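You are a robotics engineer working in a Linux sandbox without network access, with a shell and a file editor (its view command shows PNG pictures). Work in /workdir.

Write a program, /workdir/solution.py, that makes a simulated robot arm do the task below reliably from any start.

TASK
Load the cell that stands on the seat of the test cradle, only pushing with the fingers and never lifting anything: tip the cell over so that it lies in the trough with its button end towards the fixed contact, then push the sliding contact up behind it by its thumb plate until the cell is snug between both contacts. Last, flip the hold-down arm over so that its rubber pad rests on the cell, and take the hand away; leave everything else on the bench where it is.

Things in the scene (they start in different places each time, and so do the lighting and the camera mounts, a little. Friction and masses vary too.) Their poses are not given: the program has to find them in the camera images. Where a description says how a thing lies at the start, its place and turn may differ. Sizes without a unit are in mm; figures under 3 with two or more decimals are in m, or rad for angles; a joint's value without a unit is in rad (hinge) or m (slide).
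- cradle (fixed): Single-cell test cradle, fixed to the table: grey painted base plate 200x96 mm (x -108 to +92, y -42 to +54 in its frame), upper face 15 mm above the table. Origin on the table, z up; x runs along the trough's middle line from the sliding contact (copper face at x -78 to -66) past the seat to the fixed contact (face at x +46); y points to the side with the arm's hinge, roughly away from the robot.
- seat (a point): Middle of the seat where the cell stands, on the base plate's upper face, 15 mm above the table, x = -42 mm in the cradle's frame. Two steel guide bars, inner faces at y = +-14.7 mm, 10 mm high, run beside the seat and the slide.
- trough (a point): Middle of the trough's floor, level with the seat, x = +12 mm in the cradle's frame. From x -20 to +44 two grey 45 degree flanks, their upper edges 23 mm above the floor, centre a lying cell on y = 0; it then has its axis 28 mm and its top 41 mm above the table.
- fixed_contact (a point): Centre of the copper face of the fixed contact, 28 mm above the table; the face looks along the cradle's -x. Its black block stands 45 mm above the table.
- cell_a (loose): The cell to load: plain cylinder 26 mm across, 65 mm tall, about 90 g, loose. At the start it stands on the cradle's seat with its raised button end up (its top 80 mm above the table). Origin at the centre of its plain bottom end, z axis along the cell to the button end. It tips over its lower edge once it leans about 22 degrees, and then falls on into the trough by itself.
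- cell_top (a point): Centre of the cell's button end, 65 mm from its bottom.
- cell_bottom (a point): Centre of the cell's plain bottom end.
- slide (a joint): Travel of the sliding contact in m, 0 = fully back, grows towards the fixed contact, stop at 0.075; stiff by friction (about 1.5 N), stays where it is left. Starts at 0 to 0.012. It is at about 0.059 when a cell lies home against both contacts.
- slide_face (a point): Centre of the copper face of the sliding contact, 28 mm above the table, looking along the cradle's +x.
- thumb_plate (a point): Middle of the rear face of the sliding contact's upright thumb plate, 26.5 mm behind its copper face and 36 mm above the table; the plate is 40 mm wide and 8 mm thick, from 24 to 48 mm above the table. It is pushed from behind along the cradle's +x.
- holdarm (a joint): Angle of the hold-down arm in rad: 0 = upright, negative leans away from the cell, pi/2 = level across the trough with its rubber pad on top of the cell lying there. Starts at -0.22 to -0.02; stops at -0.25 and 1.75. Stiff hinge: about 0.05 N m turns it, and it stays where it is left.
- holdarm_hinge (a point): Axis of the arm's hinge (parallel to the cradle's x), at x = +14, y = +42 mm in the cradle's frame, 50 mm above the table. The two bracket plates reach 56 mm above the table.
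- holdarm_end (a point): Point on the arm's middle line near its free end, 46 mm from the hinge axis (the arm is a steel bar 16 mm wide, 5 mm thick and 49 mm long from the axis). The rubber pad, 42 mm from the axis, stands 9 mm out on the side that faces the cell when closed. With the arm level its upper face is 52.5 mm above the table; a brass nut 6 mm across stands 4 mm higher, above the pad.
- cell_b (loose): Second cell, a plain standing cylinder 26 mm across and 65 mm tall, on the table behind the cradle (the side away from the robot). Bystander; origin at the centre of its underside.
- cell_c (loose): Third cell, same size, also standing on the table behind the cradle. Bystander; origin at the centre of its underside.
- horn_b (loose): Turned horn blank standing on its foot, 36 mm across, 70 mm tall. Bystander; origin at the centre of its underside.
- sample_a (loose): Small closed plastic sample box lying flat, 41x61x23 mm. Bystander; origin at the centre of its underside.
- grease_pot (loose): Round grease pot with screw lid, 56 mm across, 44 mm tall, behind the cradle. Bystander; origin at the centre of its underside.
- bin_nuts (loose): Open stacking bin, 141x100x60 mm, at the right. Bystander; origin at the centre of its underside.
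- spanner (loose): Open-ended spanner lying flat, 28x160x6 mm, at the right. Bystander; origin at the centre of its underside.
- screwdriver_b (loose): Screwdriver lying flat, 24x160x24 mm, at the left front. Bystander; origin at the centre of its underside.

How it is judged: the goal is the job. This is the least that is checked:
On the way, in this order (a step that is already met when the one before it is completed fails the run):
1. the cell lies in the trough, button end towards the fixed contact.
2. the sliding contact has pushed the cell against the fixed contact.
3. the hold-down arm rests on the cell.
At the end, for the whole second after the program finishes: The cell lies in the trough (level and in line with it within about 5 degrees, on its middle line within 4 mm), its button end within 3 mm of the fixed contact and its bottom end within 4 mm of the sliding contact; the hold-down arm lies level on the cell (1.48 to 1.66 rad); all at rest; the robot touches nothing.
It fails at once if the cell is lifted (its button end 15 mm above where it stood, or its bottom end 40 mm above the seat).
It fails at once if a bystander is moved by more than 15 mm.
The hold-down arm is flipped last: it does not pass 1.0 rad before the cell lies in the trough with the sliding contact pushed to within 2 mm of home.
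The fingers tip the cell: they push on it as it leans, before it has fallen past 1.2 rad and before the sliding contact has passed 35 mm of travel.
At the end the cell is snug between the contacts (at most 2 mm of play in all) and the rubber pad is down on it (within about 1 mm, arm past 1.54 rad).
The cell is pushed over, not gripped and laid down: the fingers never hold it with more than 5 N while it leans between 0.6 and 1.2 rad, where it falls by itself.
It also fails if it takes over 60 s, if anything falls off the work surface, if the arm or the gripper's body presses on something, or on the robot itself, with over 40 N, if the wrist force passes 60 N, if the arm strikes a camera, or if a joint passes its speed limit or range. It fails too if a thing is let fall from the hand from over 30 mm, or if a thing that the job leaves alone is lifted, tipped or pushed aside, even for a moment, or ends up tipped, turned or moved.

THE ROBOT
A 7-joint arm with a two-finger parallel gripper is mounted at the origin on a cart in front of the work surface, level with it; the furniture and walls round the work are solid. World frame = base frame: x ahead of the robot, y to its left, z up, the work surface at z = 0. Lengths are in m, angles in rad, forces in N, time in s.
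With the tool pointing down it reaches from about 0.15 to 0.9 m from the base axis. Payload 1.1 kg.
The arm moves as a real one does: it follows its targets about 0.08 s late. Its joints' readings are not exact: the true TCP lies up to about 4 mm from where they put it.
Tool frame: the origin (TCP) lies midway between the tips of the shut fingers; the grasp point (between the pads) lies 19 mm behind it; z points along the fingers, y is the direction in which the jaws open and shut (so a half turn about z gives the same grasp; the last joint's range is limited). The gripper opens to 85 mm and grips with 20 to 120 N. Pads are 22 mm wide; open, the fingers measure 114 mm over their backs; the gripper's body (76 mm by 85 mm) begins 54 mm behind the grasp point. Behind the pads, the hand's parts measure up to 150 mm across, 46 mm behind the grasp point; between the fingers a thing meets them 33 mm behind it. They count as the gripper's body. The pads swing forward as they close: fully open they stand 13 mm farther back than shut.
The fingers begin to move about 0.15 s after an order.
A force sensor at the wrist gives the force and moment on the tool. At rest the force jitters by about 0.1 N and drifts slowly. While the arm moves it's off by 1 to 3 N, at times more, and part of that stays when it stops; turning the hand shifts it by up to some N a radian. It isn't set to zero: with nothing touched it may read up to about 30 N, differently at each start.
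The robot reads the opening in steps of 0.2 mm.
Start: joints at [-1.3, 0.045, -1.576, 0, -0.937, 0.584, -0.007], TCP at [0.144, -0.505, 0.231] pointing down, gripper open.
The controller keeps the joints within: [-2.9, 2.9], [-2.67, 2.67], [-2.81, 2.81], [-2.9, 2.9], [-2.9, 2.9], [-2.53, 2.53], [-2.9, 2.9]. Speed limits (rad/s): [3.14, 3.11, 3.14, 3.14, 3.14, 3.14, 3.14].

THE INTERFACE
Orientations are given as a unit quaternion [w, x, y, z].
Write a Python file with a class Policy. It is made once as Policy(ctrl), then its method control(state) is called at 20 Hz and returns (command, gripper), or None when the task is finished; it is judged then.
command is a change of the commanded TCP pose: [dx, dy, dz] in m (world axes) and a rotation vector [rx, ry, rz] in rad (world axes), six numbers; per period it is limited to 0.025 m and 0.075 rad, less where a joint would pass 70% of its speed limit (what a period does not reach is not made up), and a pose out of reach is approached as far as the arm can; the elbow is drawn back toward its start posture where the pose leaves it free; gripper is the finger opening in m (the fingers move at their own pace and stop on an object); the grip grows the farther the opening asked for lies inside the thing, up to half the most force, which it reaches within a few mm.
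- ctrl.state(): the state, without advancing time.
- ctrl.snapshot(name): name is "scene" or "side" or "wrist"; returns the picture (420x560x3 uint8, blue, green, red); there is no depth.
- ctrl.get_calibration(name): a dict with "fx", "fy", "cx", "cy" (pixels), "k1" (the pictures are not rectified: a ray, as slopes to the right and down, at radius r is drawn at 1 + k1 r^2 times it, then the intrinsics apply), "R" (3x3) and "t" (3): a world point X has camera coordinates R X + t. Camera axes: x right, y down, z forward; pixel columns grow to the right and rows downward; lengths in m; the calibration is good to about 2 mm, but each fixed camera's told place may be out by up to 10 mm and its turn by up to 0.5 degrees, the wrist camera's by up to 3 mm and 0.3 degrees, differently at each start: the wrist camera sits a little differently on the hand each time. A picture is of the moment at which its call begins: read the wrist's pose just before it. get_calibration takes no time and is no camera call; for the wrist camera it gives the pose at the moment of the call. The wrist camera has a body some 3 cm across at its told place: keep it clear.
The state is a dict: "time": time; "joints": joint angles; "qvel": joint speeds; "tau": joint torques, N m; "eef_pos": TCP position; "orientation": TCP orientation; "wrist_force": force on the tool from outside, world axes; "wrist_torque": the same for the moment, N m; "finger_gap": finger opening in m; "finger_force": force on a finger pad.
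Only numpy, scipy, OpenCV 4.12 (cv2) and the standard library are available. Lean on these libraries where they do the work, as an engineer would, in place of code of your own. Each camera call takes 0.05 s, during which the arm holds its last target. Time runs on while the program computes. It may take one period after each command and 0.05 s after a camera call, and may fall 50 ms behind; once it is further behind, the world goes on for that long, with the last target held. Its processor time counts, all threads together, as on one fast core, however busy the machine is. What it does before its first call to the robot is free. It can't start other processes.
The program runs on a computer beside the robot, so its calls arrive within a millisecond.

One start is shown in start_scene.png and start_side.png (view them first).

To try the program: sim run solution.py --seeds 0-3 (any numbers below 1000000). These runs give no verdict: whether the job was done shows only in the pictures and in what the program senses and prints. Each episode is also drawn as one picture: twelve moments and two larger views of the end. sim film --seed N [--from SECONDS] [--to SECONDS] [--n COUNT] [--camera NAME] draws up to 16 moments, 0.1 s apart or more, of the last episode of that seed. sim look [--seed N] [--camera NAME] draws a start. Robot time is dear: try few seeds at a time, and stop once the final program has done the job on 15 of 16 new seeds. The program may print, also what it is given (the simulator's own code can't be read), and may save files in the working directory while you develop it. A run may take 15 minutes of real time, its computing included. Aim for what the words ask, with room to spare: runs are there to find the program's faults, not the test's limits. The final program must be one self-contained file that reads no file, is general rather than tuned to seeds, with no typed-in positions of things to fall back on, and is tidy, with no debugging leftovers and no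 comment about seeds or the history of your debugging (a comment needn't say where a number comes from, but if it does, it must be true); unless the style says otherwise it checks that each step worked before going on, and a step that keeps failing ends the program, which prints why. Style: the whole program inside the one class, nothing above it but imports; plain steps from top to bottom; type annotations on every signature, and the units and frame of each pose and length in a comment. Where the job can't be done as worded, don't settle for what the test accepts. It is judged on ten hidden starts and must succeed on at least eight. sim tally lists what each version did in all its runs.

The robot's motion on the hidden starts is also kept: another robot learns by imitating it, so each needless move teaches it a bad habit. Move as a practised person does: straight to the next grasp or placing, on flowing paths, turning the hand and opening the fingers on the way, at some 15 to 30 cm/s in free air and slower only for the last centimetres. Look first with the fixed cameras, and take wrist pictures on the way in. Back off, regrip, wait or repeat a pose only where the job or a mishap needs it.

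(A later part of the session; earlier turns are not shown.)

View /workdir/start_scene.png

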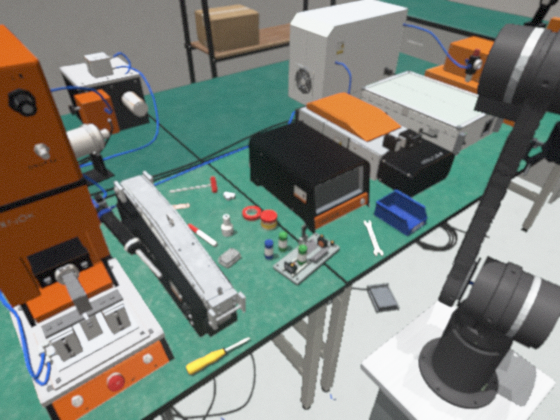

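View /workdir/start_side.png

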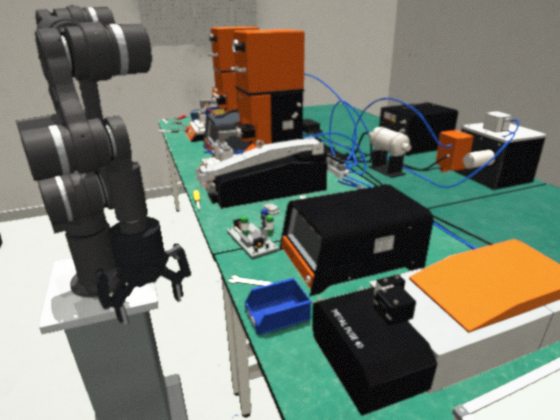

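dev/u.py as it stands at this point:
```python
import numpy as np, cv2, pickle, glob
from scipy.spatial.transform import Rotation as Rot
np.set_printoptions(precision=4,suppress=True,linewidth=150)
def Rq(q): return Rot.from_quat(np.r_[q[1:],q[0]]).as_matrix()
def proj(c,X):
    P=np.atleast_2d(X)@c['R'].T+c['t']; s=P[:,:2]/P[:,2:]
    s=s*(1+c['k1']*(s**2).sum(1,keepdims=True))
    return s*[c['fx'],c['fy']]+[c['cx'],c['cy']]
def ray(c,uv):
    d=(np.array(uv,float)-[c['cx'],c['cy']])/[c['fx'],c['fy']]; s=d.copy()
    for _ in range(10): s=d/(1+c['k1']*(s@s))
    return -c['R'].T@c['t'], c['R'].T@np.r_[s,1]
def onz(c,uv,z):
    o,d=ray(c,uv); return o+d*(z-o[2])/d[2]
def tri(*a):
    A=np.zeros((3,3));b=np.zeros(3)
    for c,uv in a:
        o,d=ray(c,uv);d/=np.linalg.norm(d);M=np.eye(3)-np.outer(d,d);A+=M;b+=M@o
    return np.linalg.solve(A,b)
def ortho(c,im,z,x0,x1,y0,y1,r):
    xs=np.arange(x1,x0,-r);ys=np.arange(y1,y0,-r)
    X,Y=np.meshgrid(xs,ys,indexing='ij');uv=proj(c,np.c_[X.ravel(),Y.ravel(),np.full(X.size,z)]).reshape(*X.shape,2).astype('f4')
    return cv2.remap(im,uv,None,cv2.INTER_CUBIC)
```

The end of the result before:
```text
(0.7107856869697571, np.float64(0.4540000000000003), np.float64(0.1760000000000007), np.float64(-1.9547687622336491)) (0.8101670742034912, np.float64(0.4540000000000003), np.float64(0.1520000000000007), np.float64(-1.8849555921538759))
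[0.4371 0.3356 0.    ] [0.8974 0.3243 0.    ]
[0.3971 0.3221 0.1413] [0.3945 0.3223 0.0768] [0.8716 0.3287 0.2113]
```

```bash
cd /workdir; sim run dev/probe1.py --seeds 0-2; cd dev;  python3 -c "
from u import *
rows=[cv2.hconcat([w[2] for w in pickle.load(open(f,'rb'))['w']]) for f in sorted(glob.glob('../data/p1*'))]
cv2.imwrite('/tmp/z.png',cv2.vconcat(rows))"
```

View /tmp/z.png

```text
seed 0: ran (8.62 s, 0.57 s of it while the program computed)
  peaks (forces smoothed over 0.04 s; joint_speed as a share of its limit): {'wrist_N': 0.6, 'joint_speed': 0.37}
  printed:
    (0.7107856869697571, np.float64(0.4540000000000003), np.float64(0.1760000000000007), np.float64(-1.9547687622336491)) 1.7670243930000002 0.675
    [-3.90090862e-04  3.69223371e-05  3.63727273e-04] [ 0.36 -0.03 -1.69  0.   -0.95  0.53  2.32]
    [-1.72092387e-04 -7.10566495e-05 -1.06073049e-04] [ 0.41  0.07 -1.74 -0.   -0.88  0.45  2.36]
    [-1.05995579e-04 -4.91648063e-05  6.53259278e-05] [ 0.45  0.15 -1.72 -0.   -0.84  0.43  2.4 ]
seed 1: ran (9.05 s, 1.0 s of it while the program computed)
  peaks (forces smoothed over 0.04 s; joint_speed as a share of its limit): {'wrist_N': 0.64, 'joint_speed': 0.3}
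  printed:
    (0.8161202073097229, np.float64(0.43000000000000027), np.float64(0.1600000000000007), np.float64(-1.2566370614359172)) 1.771327764 1.1
    [-3.75073266e-04  6.52794235e-05  1.36356422e-04] [ 0.35 -0.1  -1.76  0.   -0.97  0.51  1.6 ]
    [-1.86340864e-04 -5.39024065e-05 -4.73251411e-05] [ 0.41 -0.04 -1.85 -0.   -0.91  0.42  1.67]
    [-9.56885323e-05 -1.60308262e-05  1.28976730e-04] [ 0.48 -0.   -1.88 -0.   -0.88  0.39  1.73]
seed 2: ran (9.16 s, 1.11 s of it while the program computed)
  peaks (forces smoothed over 0.04 s; joint_speed as a share of its limit): {'wrist_N': 0.6, 'joint_speed': 0.37}
  printed:
    (0.8035659790039062, np.float64(0.4380000000000003), np.float64(0.18000000000000071), np.float64(-1.8849555921538759)) 1.961955177 1.2083
    [-3.91594288e-04  3.56262412e-05  3.40719813e-04] [ 0.38 -0.07 -1.72  0.   -0.96  0.52  2.27]
    [-1.80736637e-04 -6.21199460e-05 -9.64493585e-05] [ 0.43  0.04 -1.78 -0.   -0.89  0.44  2.31]
    [-1.18144551e-04 -4.38441816e-05  6.98913392e-05] [ 0.47  0.11 -1.76 -0.   -0.85  0.42  2.36]
seed 0 drawn, picture: /workdir/pics/film_4_0.png
seed 1 drawn, picture: /workdir/pics/film_4_1.png
seed 2 drawn, picture: /workdir/pics/film_4_2.png
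3 run
```

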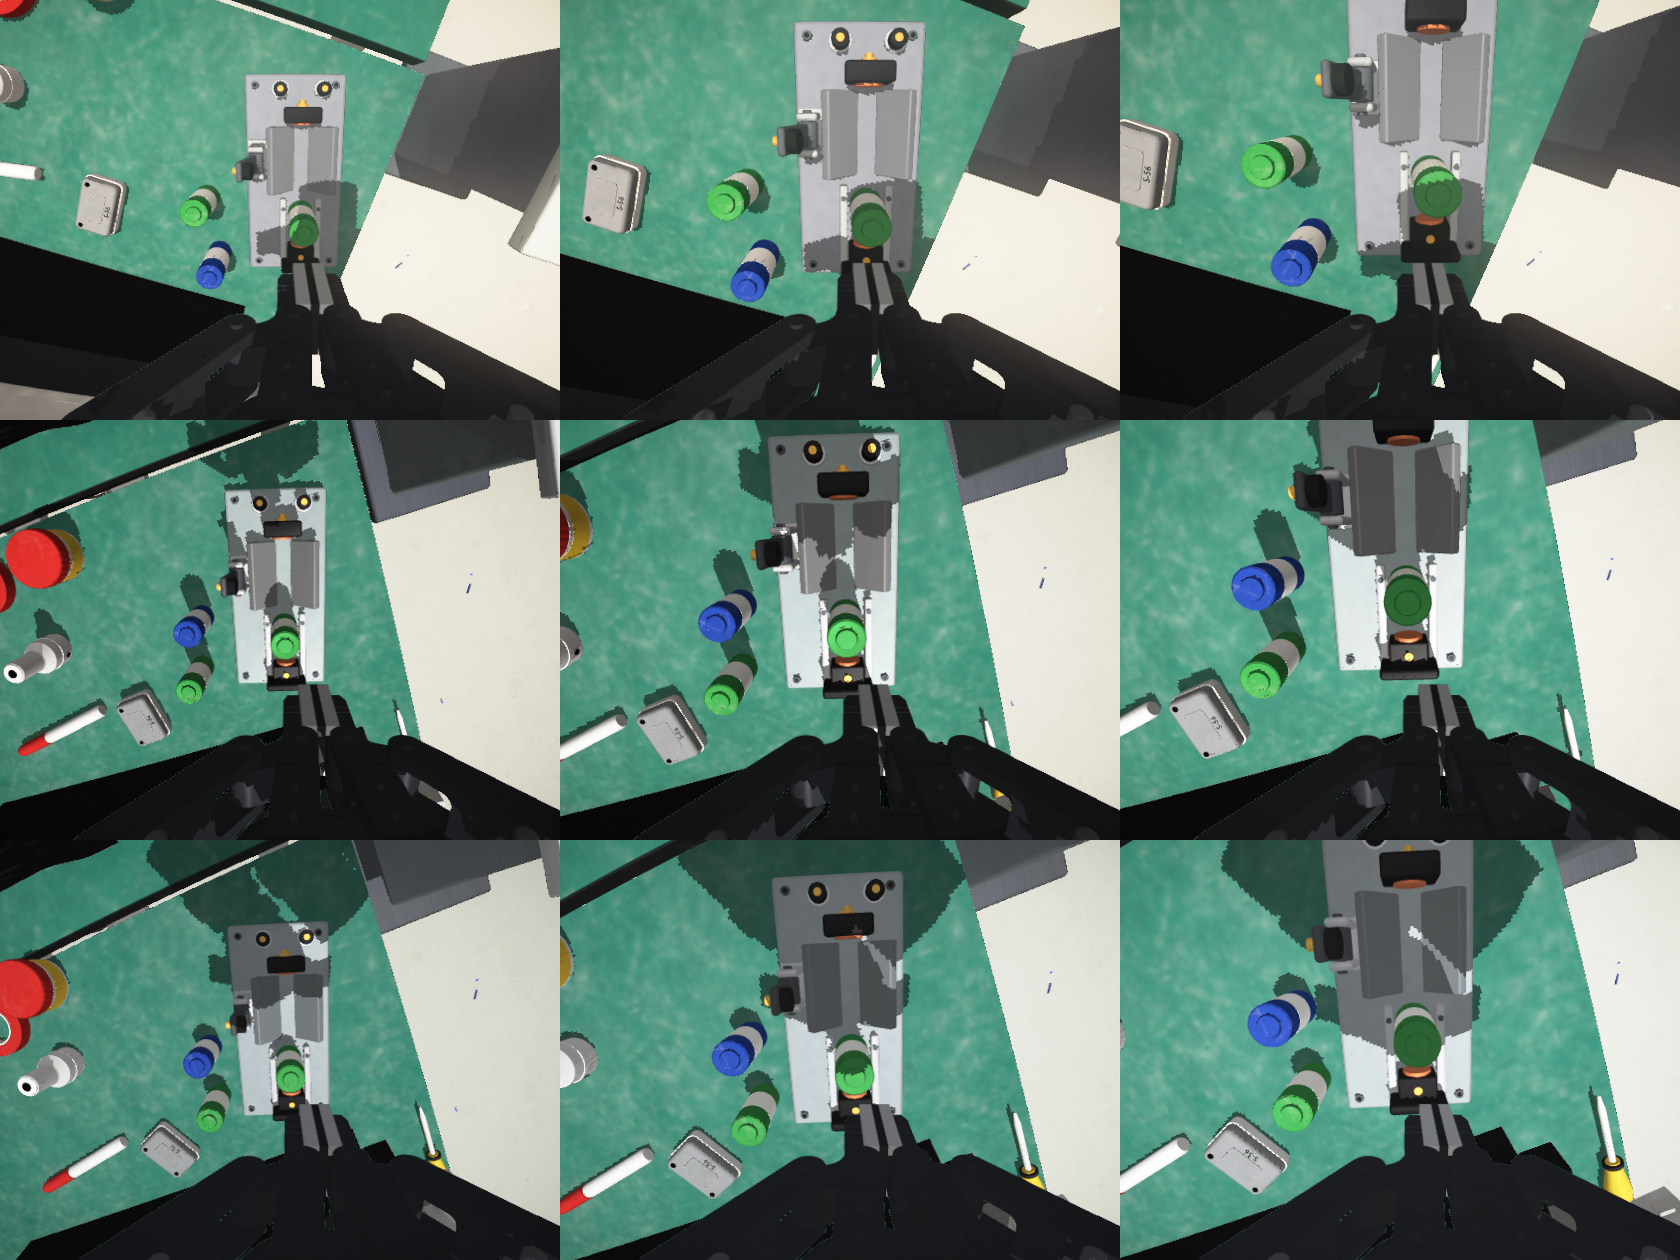

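```bash
cd /workdir/dev; cat > fit.py <<'E'
from u import *
from scipy.optimize import least_squares
from scipy.ndimage import map_coordinates, gaussian_filter1d
def W(p,P): return Rot.from_euler('z',p[3]).apply(P)+p[:3]
def fit(c,im,p):
    o=im.astype('f4');g=(o[...,1]-o[...,2])/(o[...,1]+o[...,2]+10)
    xs=np.linspace(-.102,.086,48);ys=np.linspace(-.036,.048,22)
    P=np.array([(x,-.042,.015) for x in xs]+[(x,.054,.015) for x in xs]+[(-.108,y,.015) for y in ys]+[(.092,y,.015) for y in ys])
    N=np.array([(0,-1,0)]*48+[(0,1,0)]*48+[(-1,0,0)]*22+[(1,0,0)]*22,float)
    for span in(.03,.008,.003):
        s=np.arange(-span-.002,span+.002,.00025)
        Q=P[:,None]+s[None,:,None]*N[:,None];uv=proj(c,W(p,Q.reshape(-1,3)))
        v=map_coordinates(g,uv.T[::-1],order=1,cval=np.nan).reshape(len(P),-1)
        d=np.nan_to_num(gaussian_filter1d(v,3,order=1))[:,8:-8];k=d.argmax(1);ok=d.max(1)>.015
        H=W(p,P+s[8:-8][k][:,None]*N)[ok];eye=-c['R'].T@c['t']
        def res(q):
            X=eye+(H-eye)*((q[2]+.015-eye[2])/(H[:,2]-eye[2]))[:,None]
            return ((Rot.from_euler('z',-q[3]).apply(X-q[:3])-P[ok])*N[ok]).sum(1)
        if span>.005: 
            z=p[2];r=least_squares(lambda q:res(np.r_[q[:2],z,q[2]]),p[[0,1,3]],loss='cauchy',f_scale=span/8);p=np.r_[r.x[:2],z,r.x[2]]
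        else: r=least_squares(res,p,loss='cauchy',f_scale=.0004);p=r.x
    e=res(p);idx=np.flatnonzero(ok)
    print(p,(abs(e)<.001).sum(),[round(np.median(e[(idx>=a)&(idx<b)])*1e3,2) for a,b in((0,48),(48,96),(96,118),(118,140)) if ((idx>=a)&(idx<b)).any()])
    return p
if __name__=='__main__':
  rows=[];F=[]
  for f in sorted(glob.glob('../data/p1*')):
    d=pickle.load(open(f,'rb'));_,x,y,a=d['coarse'];p=np.array([x,y,0,a]);p=np.r_[W(p,[.008,-.006,0]),a];print('coarse',p)
    for st,c,im in d['w']:
        p=fit(c,im,p)
    st,c,im=d['w'][2];R=Rq(st['orientation']);print('cam',R.T@(-c['R'].T@c['t']-st['eef_pos']),st['finger_gap'])
    big=cv2.resize(im[230:350,255:375],None,fx=5,fy=5,interpolation=cv2.INTER_CUBIC);big=(255*(big/255)**.6).astype('u1')
    for q in [(0,0,0),(.011,0,0),(.011,.007,0),(.011,-.007,0),(.011,0,-.0375)]:
        u=(proj(c,st['eef_pos']+R@q)[0]-[255,230]+.5)*5-.5;cv2.circle(big,tuple(u.round().astype(int).tolist()),3,(0,0,255),-1)
    F.append(big)
  cv2.imwrite('/tmp/y.png',cv2.hconcat(F))
  d=pickle.load(open(sorted(glob.glob('../data/p1*'))[0],'rb'))
  a=cv2.resize(d['w'][2][2][0:300,170:420],None,fx=3,fy=3,interpolation=cv2.INTER_CUBIC)
  b=cv2.resize(d['side2'][1][100:250,170:320],(900,900),interpolation=cv2.INTER_CUBIC)
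  cv2.imwrite('/tmp/z.png',cv2.hconcat([a,b]))
E
python3 fit.py
```

View /tmp/y.png

View /tmp/z.png

View /workdir/pics/film_4_0.png

```text
coarse [ 0.4268  0.1505  0.     -1.2566]
[ 0.4293  0.1446 -0.0044 -1.2532] 121 [np.float64(0.05), np.float64(-0.04), np.float64(-0.02), np.float64(0.07)]
[ 0.4296  0.1448 -0.0043 -1.2528] 121 [np.float64(-0.01), np.float64(-0.01), np.float64(-0.03), np.float64(0.01)]
[ 0.4298  0.1449 -0.0043 -1.2526] 89 [np.float64(-0.02), np.float64(0.0), np.float64(0.0)]
cam [ 0.0758 -0.0151 -0.1416] 0.0
coarse [ 0.4298  0.1742  0.     -1.885 ]
[ 0.4426  0.1574 -0.0048 -1.856 ] 122 [np.float64(0.0), np.float64(0.04), np.float64(-0.03), np.float64(0.0)]
[ 0.443   0.1577 -0.0048 -1.855 ] 118 [np.float64(-0.02), np.float64(0.02), np.float64(0.03), np.float64(-0.0)]
[ 0.4432  0.1578 -0.0049 -1.8555] 85 [np.float64(-0.02), np.float64(0.05), np.float64(0.11)]
cam [ 0.0758 -0.0151 -0.1416] 0.0
coarse [ 0.4454  0.1708  0.     -1.9548]
[ 0.4583  0.167  -0.0033 -1.9051] 118 [np.float64(-0.04), np.float64(0.02), np.float64(-0.1), np.float64(0.04)]
[ 0.4584  0.1674 -0.0035 -1.905 ] 117 [np.float64(0.01), np.float64(0.03), np.float64(-0.18), np.float64(0.01)]
[ 0.4585  0.1675 -0.0034 -1.9051] 91 [np.float64(-0.03), np.float64(0.02), np.float64(0.04)]
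cam [ 0.0758 -0.0151 -0.1416] 0.0
```

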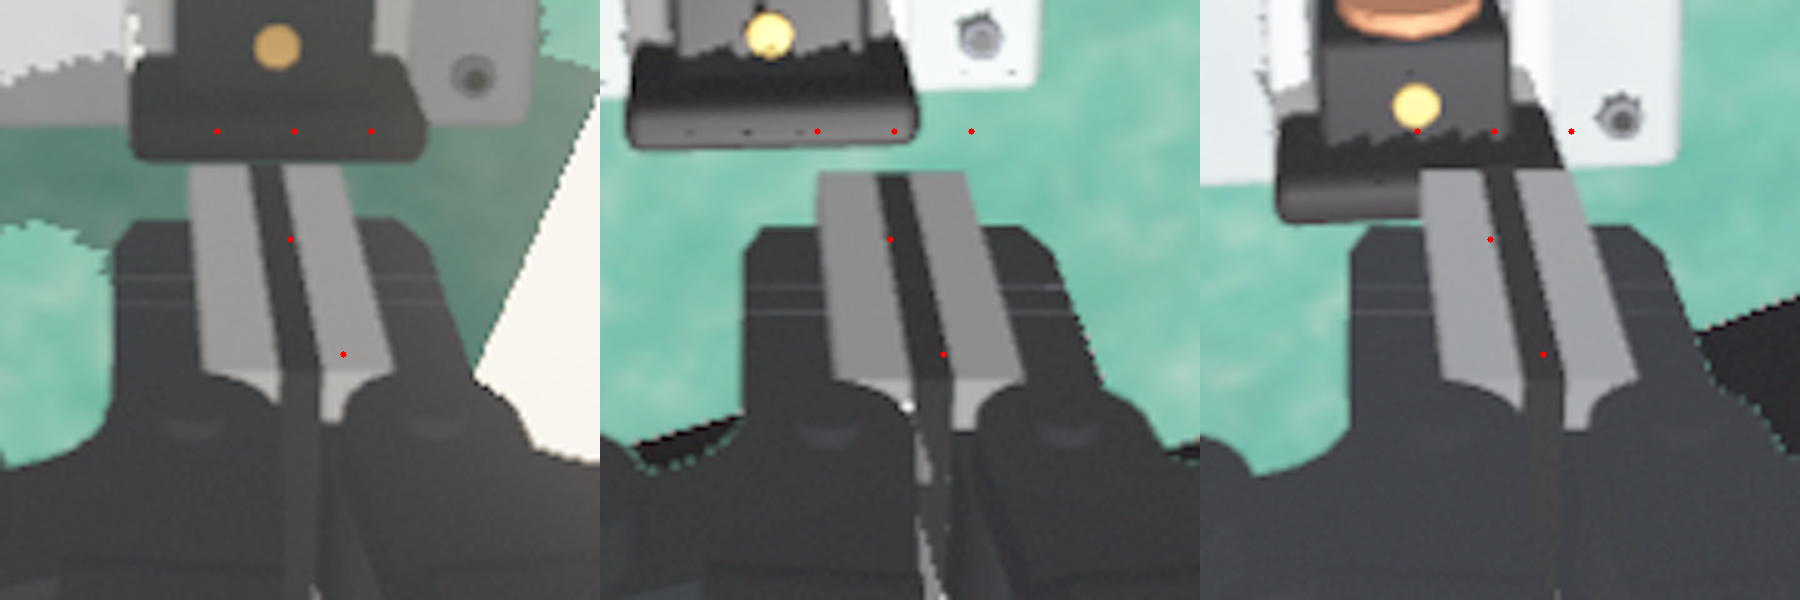

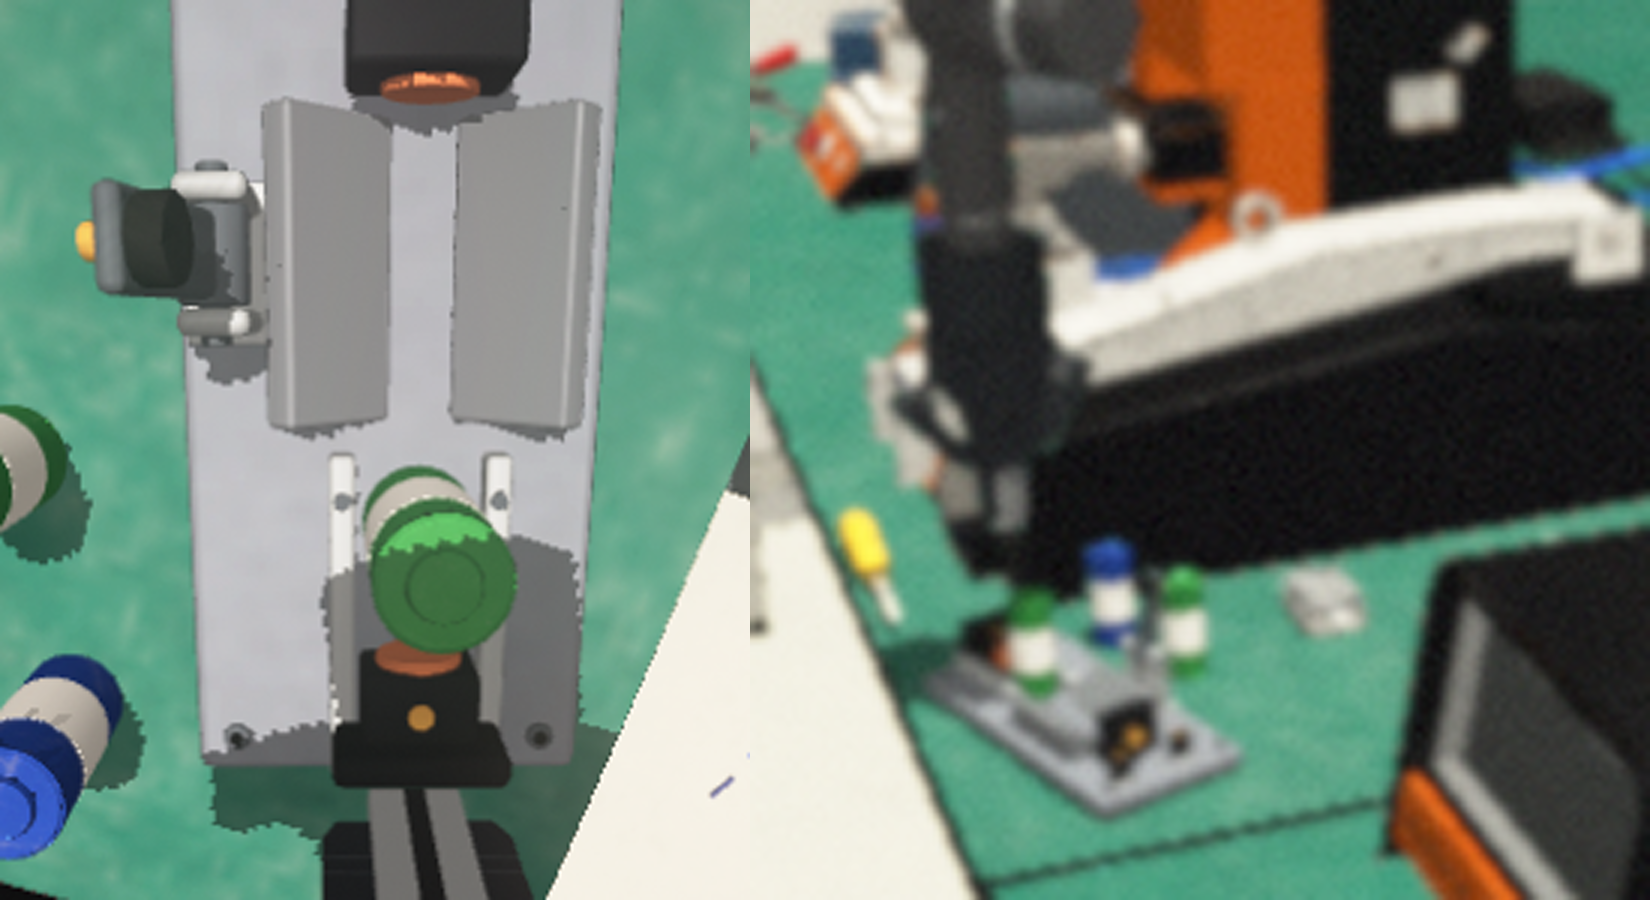

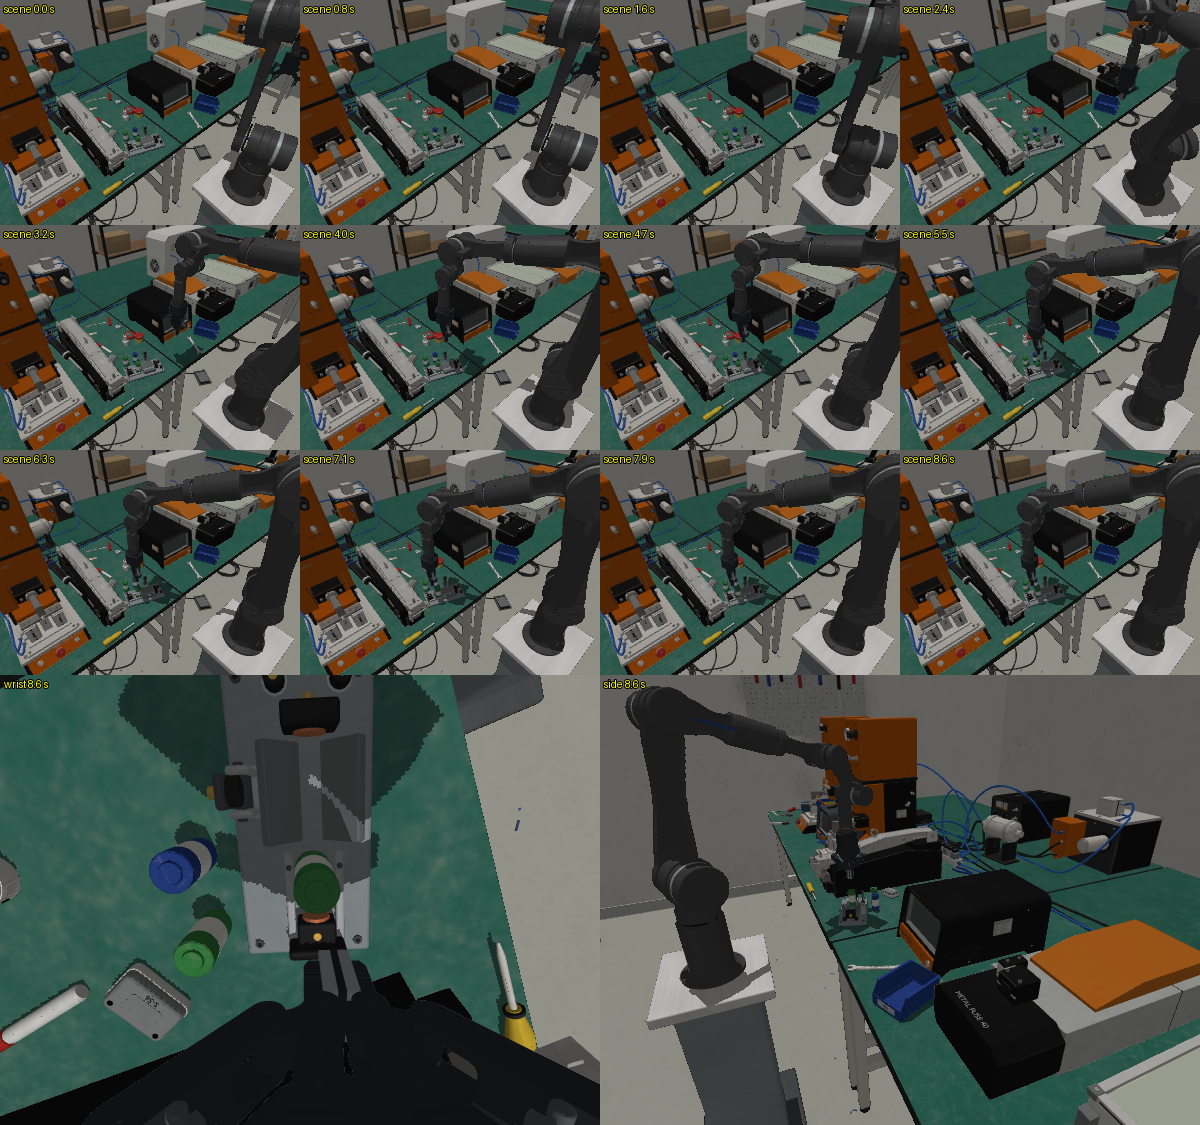

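```bash
cd /workdir; cat > solution.py <<'E'
from collections import deque
from typing import Any, Generator, Optional, Sequence

import cv2
import numpy as np
from scipy.ndimage import gaussian_filter1d, map_coordinates
from scipy.optimize import least_squares
from scipy.spatial.transform import Rotation


class Policy:
    """Loads the cell into the test cradle by pushing with the shut fingers.

    Units are m, rad, s and N throughout. The world frame is the robot's base frame. The cradle
    frame has its origin on the table, x along the trough towards the fixed contact, y towards
    the arm's hinge and z up. The tool's x axis, the side with the wrist camera, is kept along
    the cradle's x, so the camera sees what the fingers push.
    """

    Command = tuple[np.ndarray, float]  # TCP step (m and rad, world frame), finger opening (m)
    Motion = Generator[Command, None, Any]
    View = tuple[np.ndarray, dict]  # picture (blue, green, red) and its calibration

    # The cradle and the cell: m, cradle frame.
    PLATE_X = (-0.108, 0.092)
    PLATE_Y = (-0.042, 0.054)
    PLATE_Z = 0.015
    PLATE_OUTLINE_Z = 0.013  # where the plate's rounded edge shows against the mat
    SEAT_X = -0.042
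    CONTACT_X = 0.046
    CELL_RADIUS = 0.013
    CELL_LENGTH = 0.065
    THUMB_BACK_X = -0.1045  # rear face of the thumb plate, slide fully back
    THUMB_HOME_X = -0.0455  # the same face with the cell snug
    THUMB_TOP_Z = 0.048
    HINGE = (0.014, 0.042, 0.050)
    ARM_HALF_THICKNESS = 0.0025
    NUT_CLOSED = (0.014, 0.0, 0.0565)  # top of the brass nut with the arm level

    # The shut fingertips: m from the TCP along the tool's x and y.
    TIP_HALF_X = 0.011
    TIP_HALF_Y = 0.007

    PERIOD = 0.05  # s
    SMOOTHING = (1, 2, 3, 3, 2, 1)  # weights of the moving average that rounds the path
    CREEP_SPEED = 0.012  # m/s, for the last millimetres up to a hard stop
    PRESS_FORCE = 6.0  # N, rise that marks a hard stop
    BUMP_FORCE = 15.0  # N, change that halts any other move
    TRIES = 3

    def __init__(self, ctrl: Any) -> None:
        cv2.setNumThreads(1)
        self.ctrl = ctrl
        self.state = ctrl.state()
        # Last commanded TCP position (m) and orientation, world frame.
        self.position = np.array(self.state["eef_pos"])
        self.rotation = Rotation.from_quat(self.state["orientation"], scalar_first=True)
        # Latest path samples: TCP x, y, z (m, world frame), the hand's heading about the
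        # world's z and its lean towards that heading (rad).
        heading = self.rotation.as_euler("ZYX")[0]
        self.samples = deque([np.r_[self.position, heading, 0.0]] * len(self.SMOOTHING),
                             maxlen=len(self.SMOOTHING))
        # The cradle's x, y, z (m) and yaw (rad) in the world frame, once it has been seen.
        self.cradle = np.full(4, np.nan)
        self.job = self.run()

    def control(self, state: dict) -> Optional[Command]:
        self.state = state
        return next(self.job, None)

    # ---------------------------------------------------------------- the job

    def run(self) -> Motion:
        try:
            self.find_cradle()
            yield from self.approach()
            yield from self.tip_cell()
            yield from self.push_slide()
            yield from self.close_arm()
            print("Done: the cell is snug between the contacts and held down.")
        except RuntimeError as reason:
            print(f"Stopped: {reason}.")
            yield from self.back_away()
        yield from self.settle()

    def find_cradle(self) -> None:
        """Find the cradle roughly with a fixed camera, anywhere in reach ahead of the robot."""
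        centre, reach = np.array([0.525, 0.0]), np.array([0.375, 0.6])  # m, world frame
        yaws = np.radians(np.arange(-150, -29, 6))  # its y points roughly away from the robot
        for camera in ("scene", "side", "scene"):
            if self.search_plate(self.look(camera), centre, reach, yaws):
                return
        raise RuntimeError("the fixed cameras do not show the cradle")

    def approach(self) -> Motion:
        """Fly in over the cradle and measure it with the wrist camera on the way down."""
        # TCP points (m, cradle frame) from which the fingers hide none of the plate.
        yield from self.move([(0.02, 0.0, 0.20)], 0.28)
        located = False
        for point in ((-0.025, 0.0, 0.16), (-0.05, 0.0, 0.125)):
            yield from self.move([point], 0.16)
            view = self.look("wrist")
            if not located:
                yaws = self.cradle[3] + np.radians(np.arange(-9, 10, 3))
                self.search_plate(view, self.cradle[:2], np.array([0.18, 0.18]), yaws)
            located = self.fit_plate(view) or located
        if not located:
            yield from self.settle()
            view = self.look("wrist")
            if not self.fit_plate(view):
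                raise RuntimeError("the wrist camera cannot make out the cradle's outline")
        if not self.cell_stands(view):
            raise RuntimeError("no cell stands on the seat")

    def tip_cell(self) -> Motion:
        """Push the cell high up, on the arc about its lower edge, until it falls by itself."""
        height = 0.054  # m, of the fingertips' front edge above the cell's bottom
        pivot_x = self.SEAT_X + self.CELL_RADIUS  # m, cradle frame
        width = 2 * self.CELL_RADIUS  # m
        # TCP path: m, cradle frame.
        arc = [(pivot_x - width * np.cos(lean) + height * np.sin(lean) - self.TIP_HALF_X, 0.0,
                self.PLATE_Z + width * np.sin(lean) + height * np.cos(lean))
               for lean in np.linspace(0.0, 0.52, 6)]
        behind_x = arc[0][0] - 0.011
        for _ in range(self.TRIES):
            yield from self.move([(behind_x, 0.0, 0.097), (behind_x, 0.0, arc[0][2])], 0.12)
            yield from self.move(arc, 0.05)
            yield from self.move([(behind_x - 0.005, 0.0, 0.072)], 0.12, lean=0.15)
            view = self.look("wrist")
            if self.cell_lies(view):
                return
            yield from self.settle()
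            view = self.look("wrist")
            if self.cell_lies(view):
                return
            if not self.cell_stands(view):
                raise RuntimeError("the cell fell but does not lie in the trough")
        raise RuntimeError("the cell does not tip over")

    def push_slide(self) -> Motion:
        """Push the thumb plate until the cell stops it at the fixed contact.

        The hand goes in leaning forwards, which keeps its body clear of whatever stands beyond
        the cradle's end, and straightens as it pushes, which keeps it clear of the upright arm.
        """
        lean = 0.38  # rad
        # TCP coordinates: m, cradle frame.
        z = 0.036
        behind_x = (self.THUMB_BACK_X - self.TIP_HALF_X / np.cos(lean)
                    - (self.THUMB_TOP_Z - z) * np.tan(lean) - 0.006)
        home_x = self.THUMB_HOME_X - self.TIP_HALF_X
        yield from self.move([(behind_x + 0.008, 0.0, 0.068)], 0.15, lean=lean)
        yield from self.move([(behind_x, 0.0, 0.055), (behind_x, 0.0, z)], 0.10, lean=lean)
        yield from self.move([(home_x - 0.007, 0.0, z)], 0.07)
        for _ in range(self.TRIES):
            stop = yield from self.press((home_x + 0.007, 0.0, z))
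            if stop is None:
                raise RuntimeError("the slide ran past its home without meeting the cell")
            yield from self.move([(stop[0] - 0.006, 0.0, z + 0.002)], 0.06)
            if abs(stop[0] - home_x) < 0.006:
                return
        raise RuntimeError("the slide sticks short of its home")

    def close_arm(self) -> Motion:
        """Go round behind the hold-down arm, sweep it over and press its pad on the cell."""
        radius = 0.031  # m from the hinge: inside the nut, outside the bracket plates
        x, hinge_y, hinge_z = self.HINGE
        # TCP path that keeps the fingertips' edge on the arm's back: m, cradle frame.
        arc = [(x,
                hinge_y - radius * np.sin(a) + self.ARM_HALF_THICKNESS * np.cos(a) + self.TIP_HALF_Y,
                hinge_z + radius * np.cos(a) + self.ARM_HALF_THICKNESS * np.sin(a))
               for a in np.linspace(0.0, 1.35, 10)]
        level_y, level_z = hinge_y - radius + self.TIP_HALF_Y, hinge_z + self.ARM_HALF_THICKNESS
        behind_y = hinge_y + 0.031  # clears the nut with the arm leaning fully back
        yield from self.move([(self.THUMB_HOME_X - 0.017, 0.003, 0.066)], 0.15)
        for _ in range(self.TRIES):
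            yield from self.move([(x - 0.052, 0.035, 0.088), (x - 0.028, behind_y, 0.086)], 0.17)
            yield from self.move([(x, behind_y, 0.083)], 0.12)
            yield from self.move(arc, 0.08)
            stop = yield from self.press((x, level_y, level_z - 0.007))
            yield from self.move([(x, level_y, 0.075), (x - 0.035, 0.005, 0.14)], 0.18)
            yield from self.settle()
            if stop is not None and abs(stop[2] - level_z) < 0.006:
                if self.arm_is_down(self.look("wrist")):
                    return
        raise RuntimeError("the hold-down arm does not come to rest on the cell")

    def back_away(self) -> Motion:
        """After a failure, raise the hand clear of the cradle."""
        clear_z = 0.15  # m, world frame
        sample = self.samples[-1]
        while sample[2] < clear_z:
            sample = sample + (0.0, 0.0, 0.1 * self.PERIOD, 0.0, 0.0)
            yield self.step(sample)

    # ----------------------------------------------------------------- motion

    def move(self, points: Sequence[Sequence[float]], speed: float, lean: float = 0.0) -> Motion:
        """Run through TCP points (m, cradle frame) at a speed (m/s), ending at a lean (rad).

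        The next move takes over without a halt.
        """
        force = np.array(self.state["wrist_force"])  # N, world frame
        for sample in self.plan(points, speed, lean):
            yield self.step(sample)
            if np.linalg.norm(self.state["wrist_force"] - force) > self.BUMP_FORCE:
                self.halt()
                raise RuntimeError("the hand bumped into something")

    def press(self, point: Sequence[float]) -> Motion:
        """Creep towards a TCP point; return where it was stopped, or None (m, cradle frame)."""
        path = self.plan([point], self.CREEP_SPEED, 0.0)
        direction = path[-1, :3] - path[0, :3]  # world frame
        direction /= np.linalg.norm(direction)
        force = np.array(self.state["wrist_force"])  # N, world frame
        for sample in path:
            yield self.step(sample)
            if (force - self.state["wrist_force"]) @ direction > self.PRESS_FORCE:
                self.halt()
                return self.to_cradle(self.state["eef_pos"], self.cradle)
        return None

    def plan(self, points: Sequence[Sequence[float]], speed: float, lean: float) -> np.ndarray:
        """Path samples, one a period, from the latest one through points (m, cradle frame)."""
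        start = self.samples[-1]
        corners = np.vstack([start[:3], self.to_world(np.array(points), self.cradle)])  # m, world
        way = np.r_[0.0, np.cumsum(np.linalg.norm(np.diff(corners, axis=0), axis=1))]  # m
        turn = np.array([self.cradle[3], lean]) - start[3:]  # rad
        duration = max(way[-1] / speed, np.linalg.norm(turn) / 1.0)  # s, turning at up to 1 rad/s
        share = np.linspace(0.0, 1.0, max(round(duration / self.PERIOD), 1) + 1)[1:]
        positions = [np.interp(share * way[-1], way, axis) for axis in corners.T]
        return np.column_stack([*positions, start[3:] + np.outer(share, turn)])

    def step(self, sample: np.ndarray) -> Command:
        """Add a path sample and command the smoothed pose, with the fingers shut."""
        self.samples.append(sample)
        pose = np.average(self.samples, axis=0, weights=self.SMOOTHING)
        rotation = Rotation.from_euler("ZYX", [pose[3], pose[4], np.pi])
        change = np.r_[pose[:3] - self.position, (rotation * self.rotation.inv()).as_rotvec()]
        self.position, self.rotation = pose[:3], rotation
        return change, 0.0

    def halt(self) -> None:
        """Drop the rest of the path and aim at where the TCP is now."""
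        here = np.r_[self.state["eef_pos"], self.samples[-1][3:]]
        self.samples.extend([here] * len(self.SMOOTHING))

    def settle(self) -> Motion:
        """Let the smoothed path run out."""
        while np.ptp(self.samples, axis=0).any():
            yield self.step(self.samples[-1])

    # ----------------------------------------------------------------- vision

    def look(self, camera: str) -> View:
        calibration = self.ctrl.get_calibration(camera)
        return self.ctrl.snapshot(camera).astype(np.float32), calibration

    def search_plate(self, view: View, centre: np.ndarray, reach: np.ndarray,
                     yaws: np.ndarray) -> bool:
        """Look for a grey rectangle of the plate's size on the green mat; keep it if found.

        The area searched is centre +- reach (m, world x and y); yaws are in rad, world frame.
        """
        pitch = 0.006  # m, of the top view
        xs, ys = (np.arange(c - r, c + r, pitch) for c, r in zip(centre, reach))
        x, y = np.meshgrid(xs, ys)
        colours = self.colours_at(view, np.dstack([x, y, np.full_like(x, self.PLATE_Z)]))
        green = self.greenness(colours)
        mat = np.clip((green - 0.08) / 0.1, 0, 1)
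        grey = np.clip((0.18 - abs(green)) / 0.1, 0, 1) * np.clip((colours.min(-1) - 40) / 35, 0, 1)

        dx, dy = np.meshgrid(*[np.arange(-22, 23) * pitch] * 2)  # m from the plate's middle
        best_score, best = 0.0, None
        for yaw in yaws:
            along, across = dx * np.cos(yaw) + dy * np.sin(yaw), dy * np.cos(yaw) - dx * np.sin(yaw)
            outside = np.maximum(abs(along) - np.ptp(self.PLATE_X) / 2,
                                 abs(across) - np.ptp(self.PLATE_Y) / 2)  # m beyond the outline
            score = np.ones_like(mat)
            for image, offset in ((grey, -0.008), (mat, 0.010)):
                band = np.clip((0.008 - abs(outside - offset)) / pitch + 0.5, 0, 1)
                score *= cv2.filter2D(image, -1, band / band.sum(), borderType=cv2.BORDER_CONSTANT)
            _, peak, _, (column, row) = cv2.minMaxLoc(score)
            if peak > best_score:
                best_score, best = peak, np.array([xs[column], ys[row], 0.0, yaw])
        if best_score < 0.45:
            return False
        middle = np.array([np.mean(self.PLATE_X), np.mean(self.PLATE_Y), 0.0])  # m, cradle frame
        self.cradle = np.r_[self.to_world(-middle, best), best[3]]
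        return True

    def fit_plate(self, view: View) -> bool:
        """Refine the cradle's pose on the plate's outline; keep it if all four sides agree."""
        # Points on the outline (m, cradle frame) and their outward normals, side by side.
        count = 30
        xs = np.linspace(self.PLATE_X[0] + 0.006, self.PLATE_X[1] - 0.006, count)
        ys = np.linspace(self.PLATE_Y[0] + 0.005, self.PLATE_Y[1] - 0.005, count)
        z = self.PLATE_OUTLINE_Z
        outline = np.array([(x, y, z) for y in self.PLATE_Y for x in xs]
                           + [(x, y, z) for x in self.PLATE_X for y in ys])
        normals = np.repeat([(0, -1, 0), (0, 1, 0), (-1, 0, 0), (1, 0, 0)], count, axis=0)
        eye = -view[1]["R"].T @ view[1]["t"]  # m, world frame

        def misses(pose: np.ndarray, edges: np.ndarray) -> np.ndarray:
            """How far (m) the rays to edge points (m, world frame) pass outside the outline."""
            hits = eye + (edges - eye) * (pose[2] + z - eye[2]) / (edges[:, 2:] - eye[2])
            return ((self.to_cradle(hits, pose) - outline) * normals).sum(axis=1)

        pose = self.cradle
        for span in (0.012, 0.004):  # m searched to either side of the outline
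            offsets = np.arange(-span, span, 0.00025)
            lines = self.to_world(outline[:, None] + offsets[:, None] * normals[:, None], pose)
            rise = gaussian_filter1d(self.greenness(self.colours_at(view, lines)), 3, order=1)
            edges = lines[np.arange(len(lines)), rise.argmax(axis=1)]
            pose = least_squares(misses, pose, args=(edges,), loss="cauchy", f_scale=span / 8,
                                 max_nfev=20).x
        agree = (abs(misses(pose, edges)) < 0.001) & (rise.max(axis=1) > 0.01)
        if agree.mean() < 0.55 or agree.reshape(4, count).sum(axis=1).min() < 5 or abs(pose[2]) > 0.01:
            return False
        self.cradle = pose
        return True

    def cell_stands(self, view: View) -> bool:
        """Whether the cell's coloured top shows above the seat."""
        top = (self.SEAT_X, 0.0, self.PLATE_Z + self.CELL_LENGTH)  # m, cradle frame
        _, colours = self.patch(view, top, 0.007, 0.007)
        return (self.greenness(colours) > 0.15).mean() > 0.7

    def cell_lies(self, view: View) -> bool:
        """Whether the cell's coloured ends show in the trough, in line and a length apart."""
        middle = (0.002, 0.0, self.PLATE_Z + self.CELL_RADIUS)  # m, cradle frame
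        points, colours = self.patch(view, middle, 0.05, 0.02)
        cell = points[self.greenness(colours) > 0.15]
        if len(cell) < 300:
            return False
        rear, front = np.percentile(cell[:, 0], [1, 99])
        in_front = cell[:, 0] > (rear + front) / 2
        centred = all(abs(cell[end, 1].mean()) < 0.004 for end in (in_front, ~in_front))
        return centred and abs(front - rear - self.CELL_LENGTH) < 0.012

    def arm_is_down(self, view: View) -> bool:
        """Whether the brass nut shows where it stands with the arm level."""
        _, colours = self.patch(view, self.NUT_CLOSED, 0.005, 0.004)
        blue, _, red = np.moveaxis(colours, -1, 0)
        return ((red - blue) / (red + blue + 10) > 0.15).sum() >= 10

    def patch(self, view: View, middle: Sequence[float], half_x: float,
              half_y: float) -> tuple[np.ndarray, np.ndarray]:
        """Points 1 mm apart on a level rectangle (m, cradle frame) and the colours seen there."""
        x, y = np.meshgrid(*[np.arange(-half, half + 0.0005, 0.001) for half in (half_x, half_y)])
        points = np.dstack([x, y, np.zeros_like(x)]) + middle
        return points, self.colours_at(view, self.to_world(points, self.cradle))

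    @staticmethod
    def colours_at(view: View, points: np.ndarray) -> np.ndarray:
        """Colours seen at a grid of points (m, world frame); black outside the picture."""
        picture, camera = view
        local = points @ camera["R"].T + camera["t"]  # m, camera frame
        slopes = local[..., :2] / local[..., 2:]
        slopes *= 1 + camera["k1"] * np.minimum((slopes ** 2).sum(axis=-1, keepdims=True), 2.0)
        pixels = slopes * (camera["fx"], camera["fy"]) + (camera["cx"], camera["cy"])
        return cv2.remap(picture, pixels.astype(np.float32), None, cv2.INTER_LINEAR)

    @staticmethod
    def greenness(colours: np.ndarray) -> np.ndarray:
        """Near 0 on grey and well above it on the mat and the cell, in light or shadow."""
        return (colours[..., 1] - colours[..., 2]) / (colours[..., 1] + colours[..., 2] + 10)

    @staticmethod
    def to_world(points: np.ndarray, pose: np.ndarray) -> np.ndarray:
        """Points (m) from the frame at pose (x, y, z in m and yaw in rad) to the world frame."""
        return points @ Rotation.from_euler("z", pose[3]).as_matrix().T + pose[:3]

    @staticmethod
    def to_cradle(points: np.ndarray, pose: np.ndarray) -> np.ndarray:
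        """Points (m) from the world frame to the frame at pose (x, y, z in m and yaw in rad)."""
        return (points - pose[:3]) @ Rotation.from_euler("z", pose[3]).as_matrix()
E
sed -i 's/import gaussian_filter1d, map_coordinates/import gaussian_filter1d/' solution.py
cat > dev/tail.py <<'E'

import pickle, time
Base=Policy
class Policy(Base):
    def __init__(s,c):
        s.L={'log':[],'views':[],'ev':[]};super().__init__(c)
    def control(s,st):
        r=super().control(st);s.L['log'].append((st,s.position.copy()))
        if r is None:
            s.L['cradle']=s.cradle;s.L['last']=[(n,s.look(n)) for n in ('side',)]
            pickle.dump(s.L,open('/workdir/data/r_%d_%.3f_%.3f.pkl'%(time.time(),*s.cradle[:2]),'wb'))
        return r
    def look(s,n):
        st=s.ctrl.state();v=super().look(n);s.L['views'].append((n,st,v[0].astype('u1'),v[1],s.cradle.copy()));return v
    def fit_plate(s,v):
        r=super().fit_plate(v);print('fit',r,s.cradle.round(4));return r
    def search_plate(s,*a):
        r=super().search_plate(*a);print('search',r,s.cradle.round(4));return r
    def cell_lies(s,v):
        r=super().cell_lies(v);print('lies',r,s.state['time']);return r
    def press(s,p):
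        t=s.state['time'];r=yield from super().press(p);print('press',t,s.state['time'],None if r is None else (r*1e3).round(1));s.L['ev'].append((t,s.state['time'],r));return r
E
cat > dev/offline.py <<'E'
from u import *
import sys,time;sys.path.insert(0,'..')
from solution import Policy
cv2.setNumThreads(1)
for f in sorted(glob.glob('../data/p1*')):
    d=pickle.load(open(f,'rb'));P=Policy.__new__(Policy)
    for n in('side','scene'):
        t=time.time();print(n,P.search_plate((d[n][1].astype('f4'),d[n][0]),np.array([.525,0]),np.array([.375,.6]),np.radians(np.arange(-150,-29,6))),P.cradle,time.time()-t)
    for i,(st,c,im) in enumerate(d['w']):
        v=(im.astype('f4'),c);t=time.time()
        if i==0: print(P.search_plate(v,P.cradle[:2],np.array([.18,.18]),P.cradle[3]+np.radians(np.arange(-9,10,3))),P.cradle)
        print(P.fit_plate(v),P.cradle,P.cell_stands(v),P.cell_lies(v),P.arm_is_down(v),time.time()-t)
    print(d['log'][-1]['finger_force'])
    st,c,im=d['w'][0]
E
cd dev; python3 offline.py
```

```text
side True [ 0.4288  0.1165  0.     -1.2566] 0.3888401985168457
scene True [ 0.4288  0.1525  0.     -1.2566] 0.37175703048706055
True [ 0.4315  0.1431  0.     -1.2566]
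True [ 0.4293  0.1446 -0.0025 -1.2538] True False False 0.07773828506469727
True [ 0.4296  0.1447 -0.0023 -1.2529] True False False 0.009779214859008789
False [ 0.4296  0.1447 -0.0023 -1.2529] True False False 0.02727818489074707
0.0
side True [ 0.4418  0.1562  0.     -1.885 ] 0.3894827365875244
scene True [ 0.4298  0.1742  0.     -1.885 ] 0.3776431083679199
True [ 0.44    0.1561  0.     -1.8326]
True [ 0.4426  0.1574 -0.0026 -1.8559] True False False 0.07533502578735352
True [ 0.443   0.1576 -0.0028 -1.8541] True False False 0.01055455207824707
False [ 0.443   0.1576 -0.0028 -1.8541] True False False 0.021431446075439453
0.0
side True [ 0.4478  0.1502  0.     -1.885 ] 0.3805825710296631
scene True [ 0.4418  0.1682  0.     -1.885 ] 0.3729069232940674
True [ 0.4576  0.1685  0.     -1.885 ]
True [ 0.4583  0.167  -0.0009 -1.9055] True False False 0.07576727867126465
True [ 0.4583  0.1674 -0.0015 -1.9048] True False False 0.011446475982666016
False [ 0.4583  0.1674 -0.0015 -1.9048] True False False 0.016939163208007812
0.0
```

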